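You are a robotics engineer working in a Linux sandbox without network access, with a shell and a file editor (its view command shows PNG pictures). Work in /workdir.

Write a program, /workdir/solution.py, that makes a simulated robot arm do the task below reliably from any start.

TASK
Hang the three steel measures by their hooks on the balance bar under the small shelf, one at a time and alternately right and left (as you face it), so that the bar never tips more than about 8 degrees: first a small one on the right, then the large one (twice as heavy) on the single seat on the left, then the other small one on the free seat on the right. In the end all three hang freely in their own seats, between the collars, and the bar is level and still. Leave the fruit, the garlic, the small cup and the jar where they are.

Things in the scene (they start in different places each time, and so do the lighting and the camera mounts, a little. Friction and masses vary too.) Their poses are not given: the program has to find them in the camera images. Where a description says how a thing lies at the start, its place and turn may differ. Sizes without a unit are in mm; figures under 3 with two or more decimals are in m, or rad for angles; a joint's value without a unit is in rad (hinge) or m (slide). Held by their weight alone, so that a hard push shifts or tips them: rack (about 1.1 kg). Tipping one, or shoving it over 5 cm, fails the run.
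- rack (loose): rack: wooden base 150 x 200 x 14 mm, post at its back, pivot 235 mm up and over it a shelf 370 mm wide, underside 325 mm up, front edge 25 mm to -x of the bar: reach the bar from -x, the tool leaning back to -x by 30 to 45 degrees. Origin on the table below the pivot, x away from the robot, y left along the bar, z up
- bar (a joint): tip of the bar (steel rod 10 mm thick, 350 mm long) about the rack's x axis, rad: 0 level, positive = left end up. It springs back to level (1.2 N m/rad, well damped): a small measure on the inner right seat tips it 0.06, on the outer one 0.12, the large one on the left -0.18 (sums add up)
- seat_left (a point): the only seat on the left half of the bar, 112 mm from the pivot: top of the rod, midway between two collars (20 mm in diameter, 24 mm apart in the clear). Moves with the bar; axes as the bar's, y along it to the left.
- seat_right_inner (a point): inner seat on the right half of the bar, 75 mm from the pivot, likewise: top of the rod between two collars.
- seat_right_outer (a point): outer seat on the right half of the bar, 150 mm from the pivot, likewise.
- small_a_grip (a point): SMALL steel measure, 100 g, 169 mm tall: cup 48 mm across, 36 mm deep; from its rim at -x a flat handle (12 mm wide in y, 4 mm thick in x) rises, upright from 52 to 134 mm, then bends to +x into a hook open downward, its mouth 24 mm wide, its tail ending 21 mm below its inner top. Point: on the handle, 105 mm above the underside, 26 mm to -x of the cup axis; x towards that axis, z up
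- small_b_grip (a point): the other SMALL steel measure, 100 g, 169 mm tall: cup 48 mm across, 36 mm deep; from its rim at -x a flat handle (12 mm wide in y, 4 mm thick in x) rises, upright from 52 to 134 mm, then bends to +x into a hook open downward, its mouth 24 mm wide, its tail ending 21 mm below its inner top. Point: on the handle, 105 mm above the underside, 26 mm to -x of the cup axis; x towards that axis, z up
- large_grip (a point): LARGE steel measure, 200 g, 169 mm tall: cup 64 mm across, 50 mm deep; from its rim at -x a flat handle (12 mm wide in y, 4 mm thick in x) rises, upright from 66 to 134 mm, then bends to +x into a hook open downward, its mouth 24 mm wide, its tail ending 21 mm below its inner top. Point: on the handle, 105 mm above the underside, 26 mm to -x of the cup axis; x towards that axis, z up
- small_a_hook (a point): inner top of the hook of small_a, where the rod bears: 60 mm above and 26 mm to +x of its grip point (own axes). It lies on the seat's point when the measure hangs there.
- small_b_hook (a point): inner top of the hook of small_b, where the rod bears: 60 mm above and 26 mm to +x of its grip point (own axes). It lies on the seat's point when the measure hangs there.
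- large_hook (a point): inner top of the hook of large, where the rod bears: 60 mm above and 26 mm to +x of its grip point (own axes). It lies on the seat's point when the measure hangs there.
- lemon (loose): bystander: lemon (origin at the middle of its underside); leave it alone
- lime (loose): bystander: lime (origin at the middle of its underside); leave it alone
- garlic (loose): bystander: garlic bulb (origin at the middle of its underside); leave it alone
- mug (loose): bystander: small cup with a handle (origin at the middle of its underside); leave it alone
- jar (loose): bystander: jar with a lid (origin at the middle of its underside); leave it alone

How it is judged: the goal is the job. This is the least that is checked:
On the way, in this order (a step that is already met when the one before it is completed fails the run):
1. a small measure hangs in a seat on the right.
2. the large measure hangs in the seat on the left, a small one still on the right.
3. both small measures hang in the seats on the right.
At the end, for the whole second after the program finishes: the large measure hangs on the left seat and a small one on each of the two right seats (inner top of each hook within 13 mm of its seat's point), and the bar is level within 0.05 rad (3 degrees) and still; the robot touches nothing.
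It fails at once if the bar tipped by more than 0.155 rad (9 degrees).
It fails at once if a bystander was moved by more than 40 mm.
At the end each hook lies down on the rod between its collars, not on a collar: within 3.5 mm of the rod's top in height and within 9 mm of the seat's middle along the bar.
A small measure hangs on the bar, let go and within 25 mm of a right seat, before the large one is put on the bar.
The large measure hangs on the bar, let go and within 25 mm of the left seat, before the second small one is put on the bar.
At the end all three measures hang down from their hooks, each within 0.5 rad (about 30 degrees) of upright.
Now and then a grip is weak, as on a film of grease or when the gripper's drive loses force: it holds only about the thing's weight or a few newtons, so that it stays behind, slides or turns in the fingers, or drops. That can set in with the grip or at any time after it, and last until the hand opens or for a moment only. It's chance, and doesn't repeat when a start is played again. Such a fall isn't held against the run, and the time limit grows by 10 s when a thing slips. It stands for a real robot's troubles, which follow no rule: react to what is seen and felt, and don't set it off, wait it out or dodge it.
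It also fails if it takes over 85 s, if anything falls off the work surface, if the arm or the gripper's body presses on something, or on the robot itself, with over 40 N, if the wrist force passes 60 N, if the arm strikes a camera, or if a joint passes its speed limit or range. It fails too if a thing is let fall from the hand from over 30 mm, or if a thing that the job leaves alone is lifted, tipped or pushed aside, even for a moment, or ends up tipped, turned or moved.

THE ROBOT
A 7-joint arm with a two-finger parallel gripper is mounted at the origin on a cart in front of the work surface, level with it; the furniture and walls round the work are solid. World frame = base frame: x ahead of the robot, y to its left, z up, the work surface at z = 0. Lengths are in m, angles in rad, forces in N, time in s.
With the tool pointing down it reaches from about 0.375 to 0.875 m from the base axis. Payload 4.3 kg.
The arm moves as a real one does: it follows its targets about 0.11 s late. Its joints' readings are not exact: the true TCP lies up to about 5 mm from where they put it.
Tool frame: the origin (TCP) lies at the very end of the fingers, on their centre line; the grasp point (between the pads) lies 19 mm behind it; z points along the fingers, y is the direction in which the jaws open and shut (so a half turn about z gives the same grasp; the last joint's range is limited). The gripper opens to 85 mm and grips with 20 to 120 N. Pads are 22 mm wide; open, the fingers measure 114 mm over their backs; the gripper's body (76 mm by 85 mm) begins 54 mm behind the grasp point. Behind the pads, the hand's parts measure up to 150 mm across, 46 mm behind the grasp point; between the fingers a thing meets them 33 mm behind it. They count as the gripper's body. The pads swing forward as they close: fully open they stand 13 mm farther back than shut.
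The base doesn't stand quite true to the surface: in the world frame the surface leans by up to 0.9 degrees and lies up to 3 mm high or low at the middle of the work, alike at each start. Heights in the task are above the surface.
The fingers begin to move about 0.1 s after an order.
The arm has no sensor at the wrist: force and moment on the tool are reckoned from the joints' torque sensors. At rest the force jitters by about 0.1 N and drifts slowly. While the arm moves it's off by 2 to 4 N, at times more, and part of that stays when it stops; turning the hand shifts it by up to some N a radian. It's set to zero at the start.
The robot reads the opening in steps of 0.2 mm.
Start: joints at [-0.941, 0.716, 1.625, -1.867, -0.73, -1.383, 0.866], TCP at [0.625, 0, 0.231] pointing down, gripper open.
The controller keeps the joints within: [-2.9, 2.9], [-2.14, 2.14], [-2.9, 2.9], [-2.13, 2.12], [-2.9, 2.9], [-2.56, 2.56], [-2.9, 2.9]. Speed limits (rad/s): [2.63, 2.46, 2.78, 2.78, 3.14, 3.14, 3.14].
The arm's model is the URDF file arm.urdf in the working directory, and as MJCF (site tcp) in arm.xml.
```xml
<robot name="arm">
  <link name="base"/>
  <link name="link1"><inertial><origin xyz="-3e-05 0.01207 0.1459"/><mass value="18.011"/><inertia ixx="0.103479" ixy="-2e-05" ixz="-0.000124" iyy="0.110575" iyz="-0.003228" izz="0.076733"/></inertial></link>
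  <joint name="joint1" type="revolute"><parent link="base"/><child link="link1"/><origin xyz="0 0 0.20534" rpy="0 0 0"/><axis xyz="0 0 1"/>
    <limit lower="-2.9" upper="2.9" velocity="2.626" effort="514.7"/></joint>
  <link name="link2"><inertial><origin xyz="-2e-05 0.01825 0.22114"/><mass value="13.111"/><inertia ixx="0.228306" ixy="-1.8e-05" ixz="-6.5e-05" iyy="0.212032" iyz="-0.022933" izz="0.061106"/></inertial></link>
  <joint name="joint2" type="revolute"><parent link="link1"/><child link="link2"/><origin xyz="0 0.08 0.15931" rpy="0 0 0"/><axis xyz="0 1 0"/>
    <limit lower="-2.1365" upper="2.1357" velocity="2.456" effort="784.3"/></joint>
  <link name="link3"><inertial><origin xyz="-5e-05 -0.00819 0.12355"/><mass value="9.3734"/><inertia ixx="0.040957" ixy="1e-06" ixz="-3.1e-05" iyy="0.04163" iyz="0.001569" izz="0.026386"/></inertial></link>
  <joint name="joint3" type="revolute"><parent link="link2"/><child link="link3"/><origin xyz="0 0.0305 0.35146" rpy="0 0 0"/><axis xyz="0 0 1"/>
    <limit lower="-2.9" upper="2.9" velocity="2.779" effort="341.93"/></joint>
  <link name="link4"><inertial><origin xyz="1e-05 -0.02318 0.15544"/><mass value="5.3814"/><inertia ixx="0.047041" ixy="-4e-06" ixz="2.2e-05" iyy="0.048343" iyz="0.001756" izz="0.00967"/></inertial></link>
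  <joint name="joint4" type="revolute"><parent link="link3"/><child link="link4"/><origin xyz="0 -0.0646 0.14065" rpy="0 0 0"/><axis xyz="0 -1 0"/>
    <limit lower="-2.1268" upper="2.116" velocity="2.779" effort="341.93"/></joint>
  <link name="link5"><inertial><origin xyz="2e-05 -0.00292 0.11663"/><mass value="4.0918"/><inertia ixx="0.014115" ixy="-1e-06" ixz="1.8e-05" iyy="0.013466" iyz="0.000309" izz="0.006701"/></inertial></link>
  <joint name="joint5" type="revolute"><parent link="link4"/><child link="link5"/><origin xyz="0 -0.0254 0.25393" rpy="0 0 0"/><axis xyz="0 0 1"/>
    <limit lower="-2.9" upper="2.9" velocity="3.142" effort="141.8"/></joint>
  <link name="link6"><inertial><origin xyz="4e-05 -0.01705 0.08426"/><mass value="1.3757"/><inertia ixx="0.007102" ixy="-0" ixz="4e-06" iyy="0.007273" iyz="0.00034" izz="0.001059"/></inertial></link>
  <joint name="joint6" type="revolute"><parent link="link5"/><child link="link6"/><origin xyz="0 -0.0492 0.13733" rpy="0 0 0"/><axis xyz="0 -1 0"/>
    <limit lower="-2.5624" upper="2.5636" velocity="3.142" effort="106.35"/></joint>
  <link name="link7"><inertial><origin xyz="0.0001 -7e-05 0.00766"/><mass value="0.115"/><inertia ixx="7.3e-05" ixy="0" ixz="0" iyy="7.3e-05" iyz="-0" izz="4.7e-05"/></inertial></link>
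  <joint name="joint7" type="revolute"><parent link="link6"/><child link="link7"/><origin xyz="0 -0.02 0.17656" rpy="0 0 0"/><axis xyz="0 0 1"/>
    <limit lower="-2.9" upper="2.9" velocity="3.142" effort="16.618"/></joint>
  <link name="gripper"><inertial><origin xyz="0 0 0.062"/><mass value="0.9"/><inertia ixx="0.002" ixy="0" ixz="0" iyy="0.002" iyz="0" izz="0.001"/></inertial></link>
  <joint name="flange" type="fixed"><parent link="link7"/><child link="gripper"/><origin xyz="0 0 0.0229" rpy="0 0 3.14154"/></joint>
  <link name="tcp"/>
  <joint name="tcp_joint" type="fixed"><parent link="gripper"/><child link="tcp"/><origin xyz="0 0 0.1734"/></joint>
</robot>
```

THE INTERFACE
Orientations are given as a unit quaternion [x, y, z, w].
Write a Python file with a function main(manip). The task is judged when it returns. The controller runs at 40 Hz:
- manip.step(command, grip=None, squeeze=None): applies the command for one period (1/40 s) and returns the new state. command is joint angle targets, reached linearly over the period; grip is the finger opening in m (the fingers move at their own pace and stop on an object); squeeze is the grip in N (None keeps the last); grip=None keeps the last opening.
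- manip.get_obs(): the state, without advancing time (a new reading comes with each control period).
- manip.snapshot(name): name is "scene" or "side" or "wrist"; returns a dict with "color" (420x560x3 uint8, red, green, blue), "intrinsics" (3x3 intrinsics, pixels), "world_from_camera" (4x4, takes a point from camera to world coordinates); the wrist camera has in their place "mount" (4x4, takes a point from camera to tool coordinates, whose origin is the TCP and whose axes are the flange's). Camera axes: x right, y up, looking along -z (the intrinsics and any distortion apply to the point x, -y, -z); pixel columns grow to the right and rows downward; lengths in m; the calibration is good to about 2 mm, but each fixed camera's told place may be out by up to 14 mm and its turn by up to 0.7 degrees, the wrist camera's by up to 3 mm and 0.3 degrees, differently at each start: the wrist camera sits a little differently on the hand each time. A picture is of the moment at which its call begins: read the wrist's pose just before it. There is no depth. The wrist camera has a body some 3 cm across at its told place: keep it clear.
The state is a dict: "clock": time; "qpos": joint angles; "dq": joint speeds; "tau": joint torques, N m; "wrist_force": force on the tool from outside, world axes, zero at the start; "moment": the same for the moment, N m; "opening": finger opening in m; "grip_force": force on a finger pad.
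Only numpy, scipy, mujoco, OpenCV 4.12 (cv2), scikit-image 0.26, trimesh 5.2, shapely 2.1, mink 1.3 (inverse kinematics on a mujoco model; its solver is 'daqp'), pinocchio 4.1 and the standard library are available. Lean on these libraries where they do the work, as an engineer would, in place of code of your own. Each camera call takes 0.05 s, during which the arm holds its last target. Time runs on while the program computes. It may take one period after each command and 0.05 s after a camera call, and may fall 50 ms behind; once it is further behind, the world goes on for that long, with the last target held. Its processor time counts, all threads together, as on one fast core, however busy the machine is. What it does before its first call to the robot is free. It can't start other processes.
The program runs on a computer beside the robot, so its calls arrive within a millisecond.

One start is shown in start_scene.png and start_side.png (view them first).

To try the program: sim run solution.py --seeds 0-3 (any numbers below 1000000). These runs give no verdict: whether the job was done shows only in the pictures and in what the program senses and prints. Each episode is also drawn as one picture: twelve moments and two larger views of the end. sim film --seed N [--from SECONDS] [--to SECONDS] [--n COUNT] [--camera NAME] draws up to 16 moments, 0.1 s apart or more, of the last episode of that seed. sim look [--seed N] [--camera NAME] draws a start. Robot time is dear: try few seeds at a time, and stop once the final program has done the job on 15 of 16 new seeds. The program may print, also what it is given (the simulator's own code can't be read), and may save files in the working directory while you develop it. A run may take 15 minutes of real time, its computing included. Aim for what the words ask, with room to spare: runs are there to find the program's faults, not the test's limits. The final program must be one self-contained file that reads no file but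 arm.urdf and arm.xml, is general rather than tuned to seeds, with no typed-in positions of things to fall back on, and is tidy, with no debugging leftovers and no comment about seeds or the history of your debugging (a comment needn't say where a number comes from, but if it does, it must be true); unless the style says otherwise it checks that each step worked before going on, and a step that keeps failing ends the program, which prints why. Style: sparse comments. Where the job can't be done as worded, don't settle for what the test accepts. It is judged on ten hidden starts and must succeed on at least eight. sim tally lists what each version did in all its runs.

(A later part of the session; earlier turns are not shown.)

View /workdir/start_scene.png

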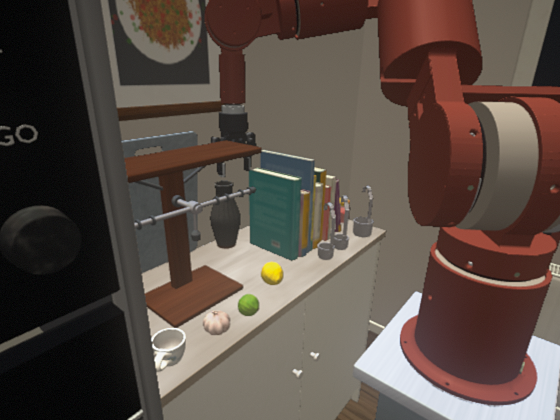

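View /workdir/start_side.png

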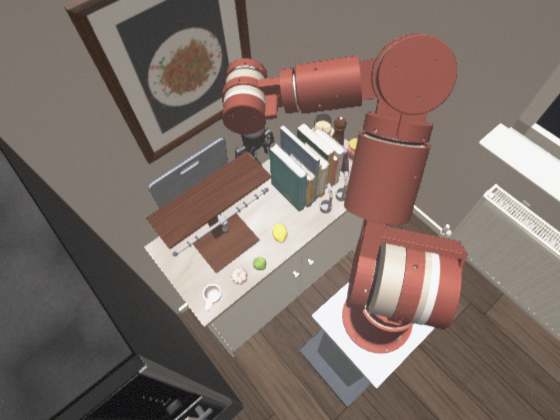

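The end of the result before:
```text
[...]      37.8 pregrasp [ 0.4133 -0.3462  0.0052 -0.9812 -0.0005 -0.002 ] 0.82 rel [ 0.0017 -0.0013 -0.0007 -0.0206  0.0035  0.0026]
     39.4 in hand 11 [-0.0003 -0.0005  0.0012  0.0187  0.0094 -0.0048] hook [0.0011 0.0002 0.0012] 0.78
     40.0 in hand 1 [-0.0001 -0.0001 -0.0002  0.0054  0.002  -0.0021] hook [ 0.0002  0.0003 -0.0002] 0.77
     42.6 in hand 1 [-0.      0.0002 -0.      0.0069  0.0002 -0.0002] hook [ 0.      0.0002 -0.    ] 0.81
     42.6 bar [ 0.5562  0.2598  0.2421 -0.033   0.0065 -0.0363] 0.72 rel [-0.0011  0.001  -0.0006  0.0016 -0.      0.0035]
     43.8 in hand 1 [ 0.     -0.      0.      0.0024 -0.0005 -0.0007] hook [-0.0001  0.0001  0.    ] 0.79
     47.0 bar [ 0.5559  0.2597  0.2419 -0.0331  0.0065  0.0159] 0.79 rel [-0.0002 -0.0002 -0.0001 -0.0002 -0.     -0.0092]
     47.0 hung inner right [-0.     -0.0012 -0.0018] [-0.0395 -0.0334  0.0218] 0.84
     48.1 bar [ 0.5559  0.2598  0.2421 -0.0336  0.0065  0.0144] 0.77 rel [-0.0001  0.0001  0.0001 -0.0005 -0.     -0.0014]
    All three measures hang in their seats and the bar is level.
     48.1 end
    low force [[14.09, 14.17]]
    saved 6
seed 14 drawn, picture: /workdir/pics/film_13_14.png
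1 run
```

```bash
cd /workdir && cat dev/tr.py; python dev/tr.py 6 13.9 14.4 1; python - <<'E'
import pickle,numpy as np
for n in range(7):
    d=pickle.load(open(f'dev/ep/{n}.pkl','rb'))
    tr=d['trace']
    t=np.array([s['clock'] for _,s in tr]);o=np.array([s['opening'] for _,s in tr]);f=np.array([s['grip_force'] for _,s in tr])
    held=(o<.0135)
    e=np.flatnonzero(np.diff(held.astype(int)))
    print(n,t[e].round(2),t[-1])
    w=held&(f<40)
    print('   ',[(round(a,2),round(b,1),round(c*1000,1)) for a,b,c in zip(t[w],f[w],o[w])][:60])
E
```

```text
import pickle,numpy as np,sys
np.set_printoptions(precision=4,suppress=True,linewidth=200)
tr=pickle.load(open(f'dev/ep/{sys.argv[1]}.pkl','rb'))['trace']
for q,s in tr[::int(sys.argv[4])]:
    if float(sys.argv[2])<s['clock']<float(sys.argv[3]):print(round(s['clock'],3),round(s['opening'],4),round(s['grip_force'],1),s['wrist_force'].round(1),np.abs(s['qpos']-q).max().round(4))
13.917 0.0106 68.2 [ 0.5  0.4 -4.1] 0.0435
13.942 0.0106 68.2 [ 0.   1.1 -3.5] 0.0492
13.967 0.0106 68.2 [ 0.4  0.4 -4. ] 0.0548
13.992 0.0106 68.2 [ 1.6  0.7 -4.4] 0.0601
14.017 0.0106 68.2 [ 2.1 -0.1 -4.9] 0.0652
14.042 0.0106 68.2 [ 1.6  0.4 -4.9] 0.0699
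14.067 0.0106 68.1 [ 1.9  2.5 -5.3] 0.0745
14.092 0.0114 27.6 [ 2.   0.7 -4.3] 0.0893
14.117 0.0118 11.7 [ 1.5  1.7 -3.9] 0.1051
14.142 0.0118 7.7 [ 2.1 -0.9 -3.8] 0.1182
14.167 0.0118 6.8 [ 1.1  0.9 -3.2] 0.128
14.192 0.0106 56.7 [-0.6  2.4 -3.7] 0.1342
14.217 0.0104 68.5 [ 1.   1.7 -3.2] 0.1373
14.242 0.0104 68.4 [ 0.8  2.3 -4.6] 0.1375
14.267 0.0104 68.4 [-0.2  0.7 -2. ] 0.1357
14.292 0.0104 68.4 [ 2.7  0.4 -2.7] 0.1325
14.317 0.0104 68.4 [ 3.2  0.6 -4.4] 0.129
14.342 0.0104 68.4 [ 1.8  0.9 -3.8] 0.1261
14.367 0.0104 68.4 [ 1.9  0.6 -3.9] 0.1213
14.392 0.0104 68.5 [ 1.6  0.2 -3.5] 0.1115
0 [12.08] 13.05
    [(np.float64(12.1), np.float64(0.1), np.float64(13.2)), (np.float64(12.4), np.float64(24.9), np.float64(11.4)), (np.float64(12.42), np.float64(10.4), np.float64(11.8)), (np.float64(12.5), np.float64(4.1), np.float64(12.0)), (np.float64(12.52), np.float64(3.9), np.float64(12.0)), (np.float64(12.55), np.float64(3.8), np.float64(12.0)), (np.float64(12.58), np.float64(3.8), np.float64(12.0)), (np.float64(12.6), np.float64(3.8), np.float64(12.0)), (np.float64(12.62), np.float64(3.8), np.float64(12.0)), (np.float64(12.65), np.float64(3.8), np.float64(12.0)), (np.float64(12.68), np.float64(3.8), np.float64(12.0)), (np.float64(12.7), np.float64(3.8), np.float64(12.0)), (np.float64(12.72), np.float64(3.8), np.float64(12.0)), (np.float64(12.75), np.float64(3.8), np.float64(12.0)), (np.float64(12.78), np.float64(3.8), np.float64(12.0)), (np.float64(12.8), np.float64(3.8), np.float64(12.0)), (np.float64(12.82), np.float64(3.8), np.float64(12.0)), (np.float64(12.85), np.float64(3.9), np.float64(12.0)), (np.float64(12.88), np.float64(3.9), np.float64(12.0)), (np.float64(12.9), np.float64(3.8), np.float64(12.0)), (np.float64(12.92), np.float64(3.8), np.float64(12.0)), (np.float64(12.95), np.float64(3.8), np.float64(12.0)), (np.float64(12.98), np.float64(3.7), np.float64(12.0)), (np.float64(13.0), np.float64(3.7), np.float64(12.0)), (np.float64(13.02), np.float64(3.6), np.float64(12.0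)), (np.float64(13.05), np.float64(3.6), np.float64(12.0))]
1 [12.1  18.12] 19.7167
    [(np.float64(12.12), np.float64(0.1), np.float64(13.2)), (np.float64(13.85), np.float64(24.9), np.float64(11.4)), (np.float64(13.88), np.float64(10.9), np.float64(11.8)), (np.float64(13.9), np.float64(7.5), np.float64(11.8)), (np.float64(13.92), np.float64(5.9), np.float64(12.0)), (np.float64(18.12), np.float64(0.0), np.float64(12.7))]
2 [12.25 18.13 24.32 30.84 37.16 43.13] 46.8583
    [(np.float64(12.28), np.float64(0.1), np.float64(13.2)), (np.float64(18.13), np.float64(0.0), np.float64(12.7)), (np.float64(24.34), np.float64(0.0), np.float64(13.2)), (np.float64(30.84), np.float64(1.5), np.float64(12.1)), (np.float64(37.18), np.float64(0.0), np.float64(13.2)), (np.float64(43.13), np.float64(0.0), np.float64(12.7))]
3 [12.66 18.69 23.77 29.88 35.27 41.48] 44.175
    [(np.float64(12.68), np.float64(0.3), np.float64(13.2)), (np.float64(18.69), np.float64(0.0), np.float64(13.0)), (np.float64(23.79), np.float64(0.4), np.float64(13.2)), (np.float64(29.88), np.float64(0.0), np.float64(12.8)), (np.float64(35.29), np.float64(0.2), np.float64(13.2)), (np.float64(41.48), np.float64(0.0), np.float64(13.0))]
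4 [12.62 18.37 24.76 31.44 37.87 44.02] 46.7167
    [(np.float64(12.64), np.float64(0.1), np.float64(13.2)), (np.float64(18.37), np.float64(0.0), np.float64(12.8)), (np.float64(24.78), np.float64(0.0), np.float64(13.2)), (np.float64(31.44), np.float64(0.0), np.float64(12.7)), (np.float64(37.89), np.float64(0.2), np.float64(13.2)), (np.float64(44.02), np.float64(0.0), np.float64(12.8))]
5 [12.75 18.63 25.94 33.09 39.74 45.79] 48.4667
    [(np.float64(12.78), np.float64(0.3), np.float64(13.2)), (np.float64(18.63), np.float64(0.0), np.float64(12.8)), (np.float64(25.97), np.float64(0.0), np.float64(13.2)), (np.float64(33.09), np.float64(0.0), np.float64(12.7)), (np.float64(39.77), np.float64(0.0), np.float64(13.2)), (np.float64(45.79), np.float64(0.0), np.float64(12.8))]
6 [12.72 18.9  25.48 32.53 39.17 45.31] 48.0083
    [(np.float64(12.74), np.float64(0.2), np.float64(13.2)), (np.float64(14.09), np.float64(27.6), np.float64(11.4)), (np.float64(14.12), np.float64(11.7), np.float64(11.8)), (np.float64(14.14), np.float64(7.7), np.float64(11.8)), (np.float64(14.17), np.float64(6.8), np.float64(11.8)), (np.float64(18.9), np.float64(0.0), np.float64(12.8)), (np.float64(25.5), np.float64(0.2), np.float64(13.2)), (np.float64(32.53), np.float64(0.0), np.float64(13.0)), (np.float64(39.2), np.float64(0.2), np.float64(13.2)), (np.float64(45.31), np.float64(0.0), np.float64(12.8))]
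```

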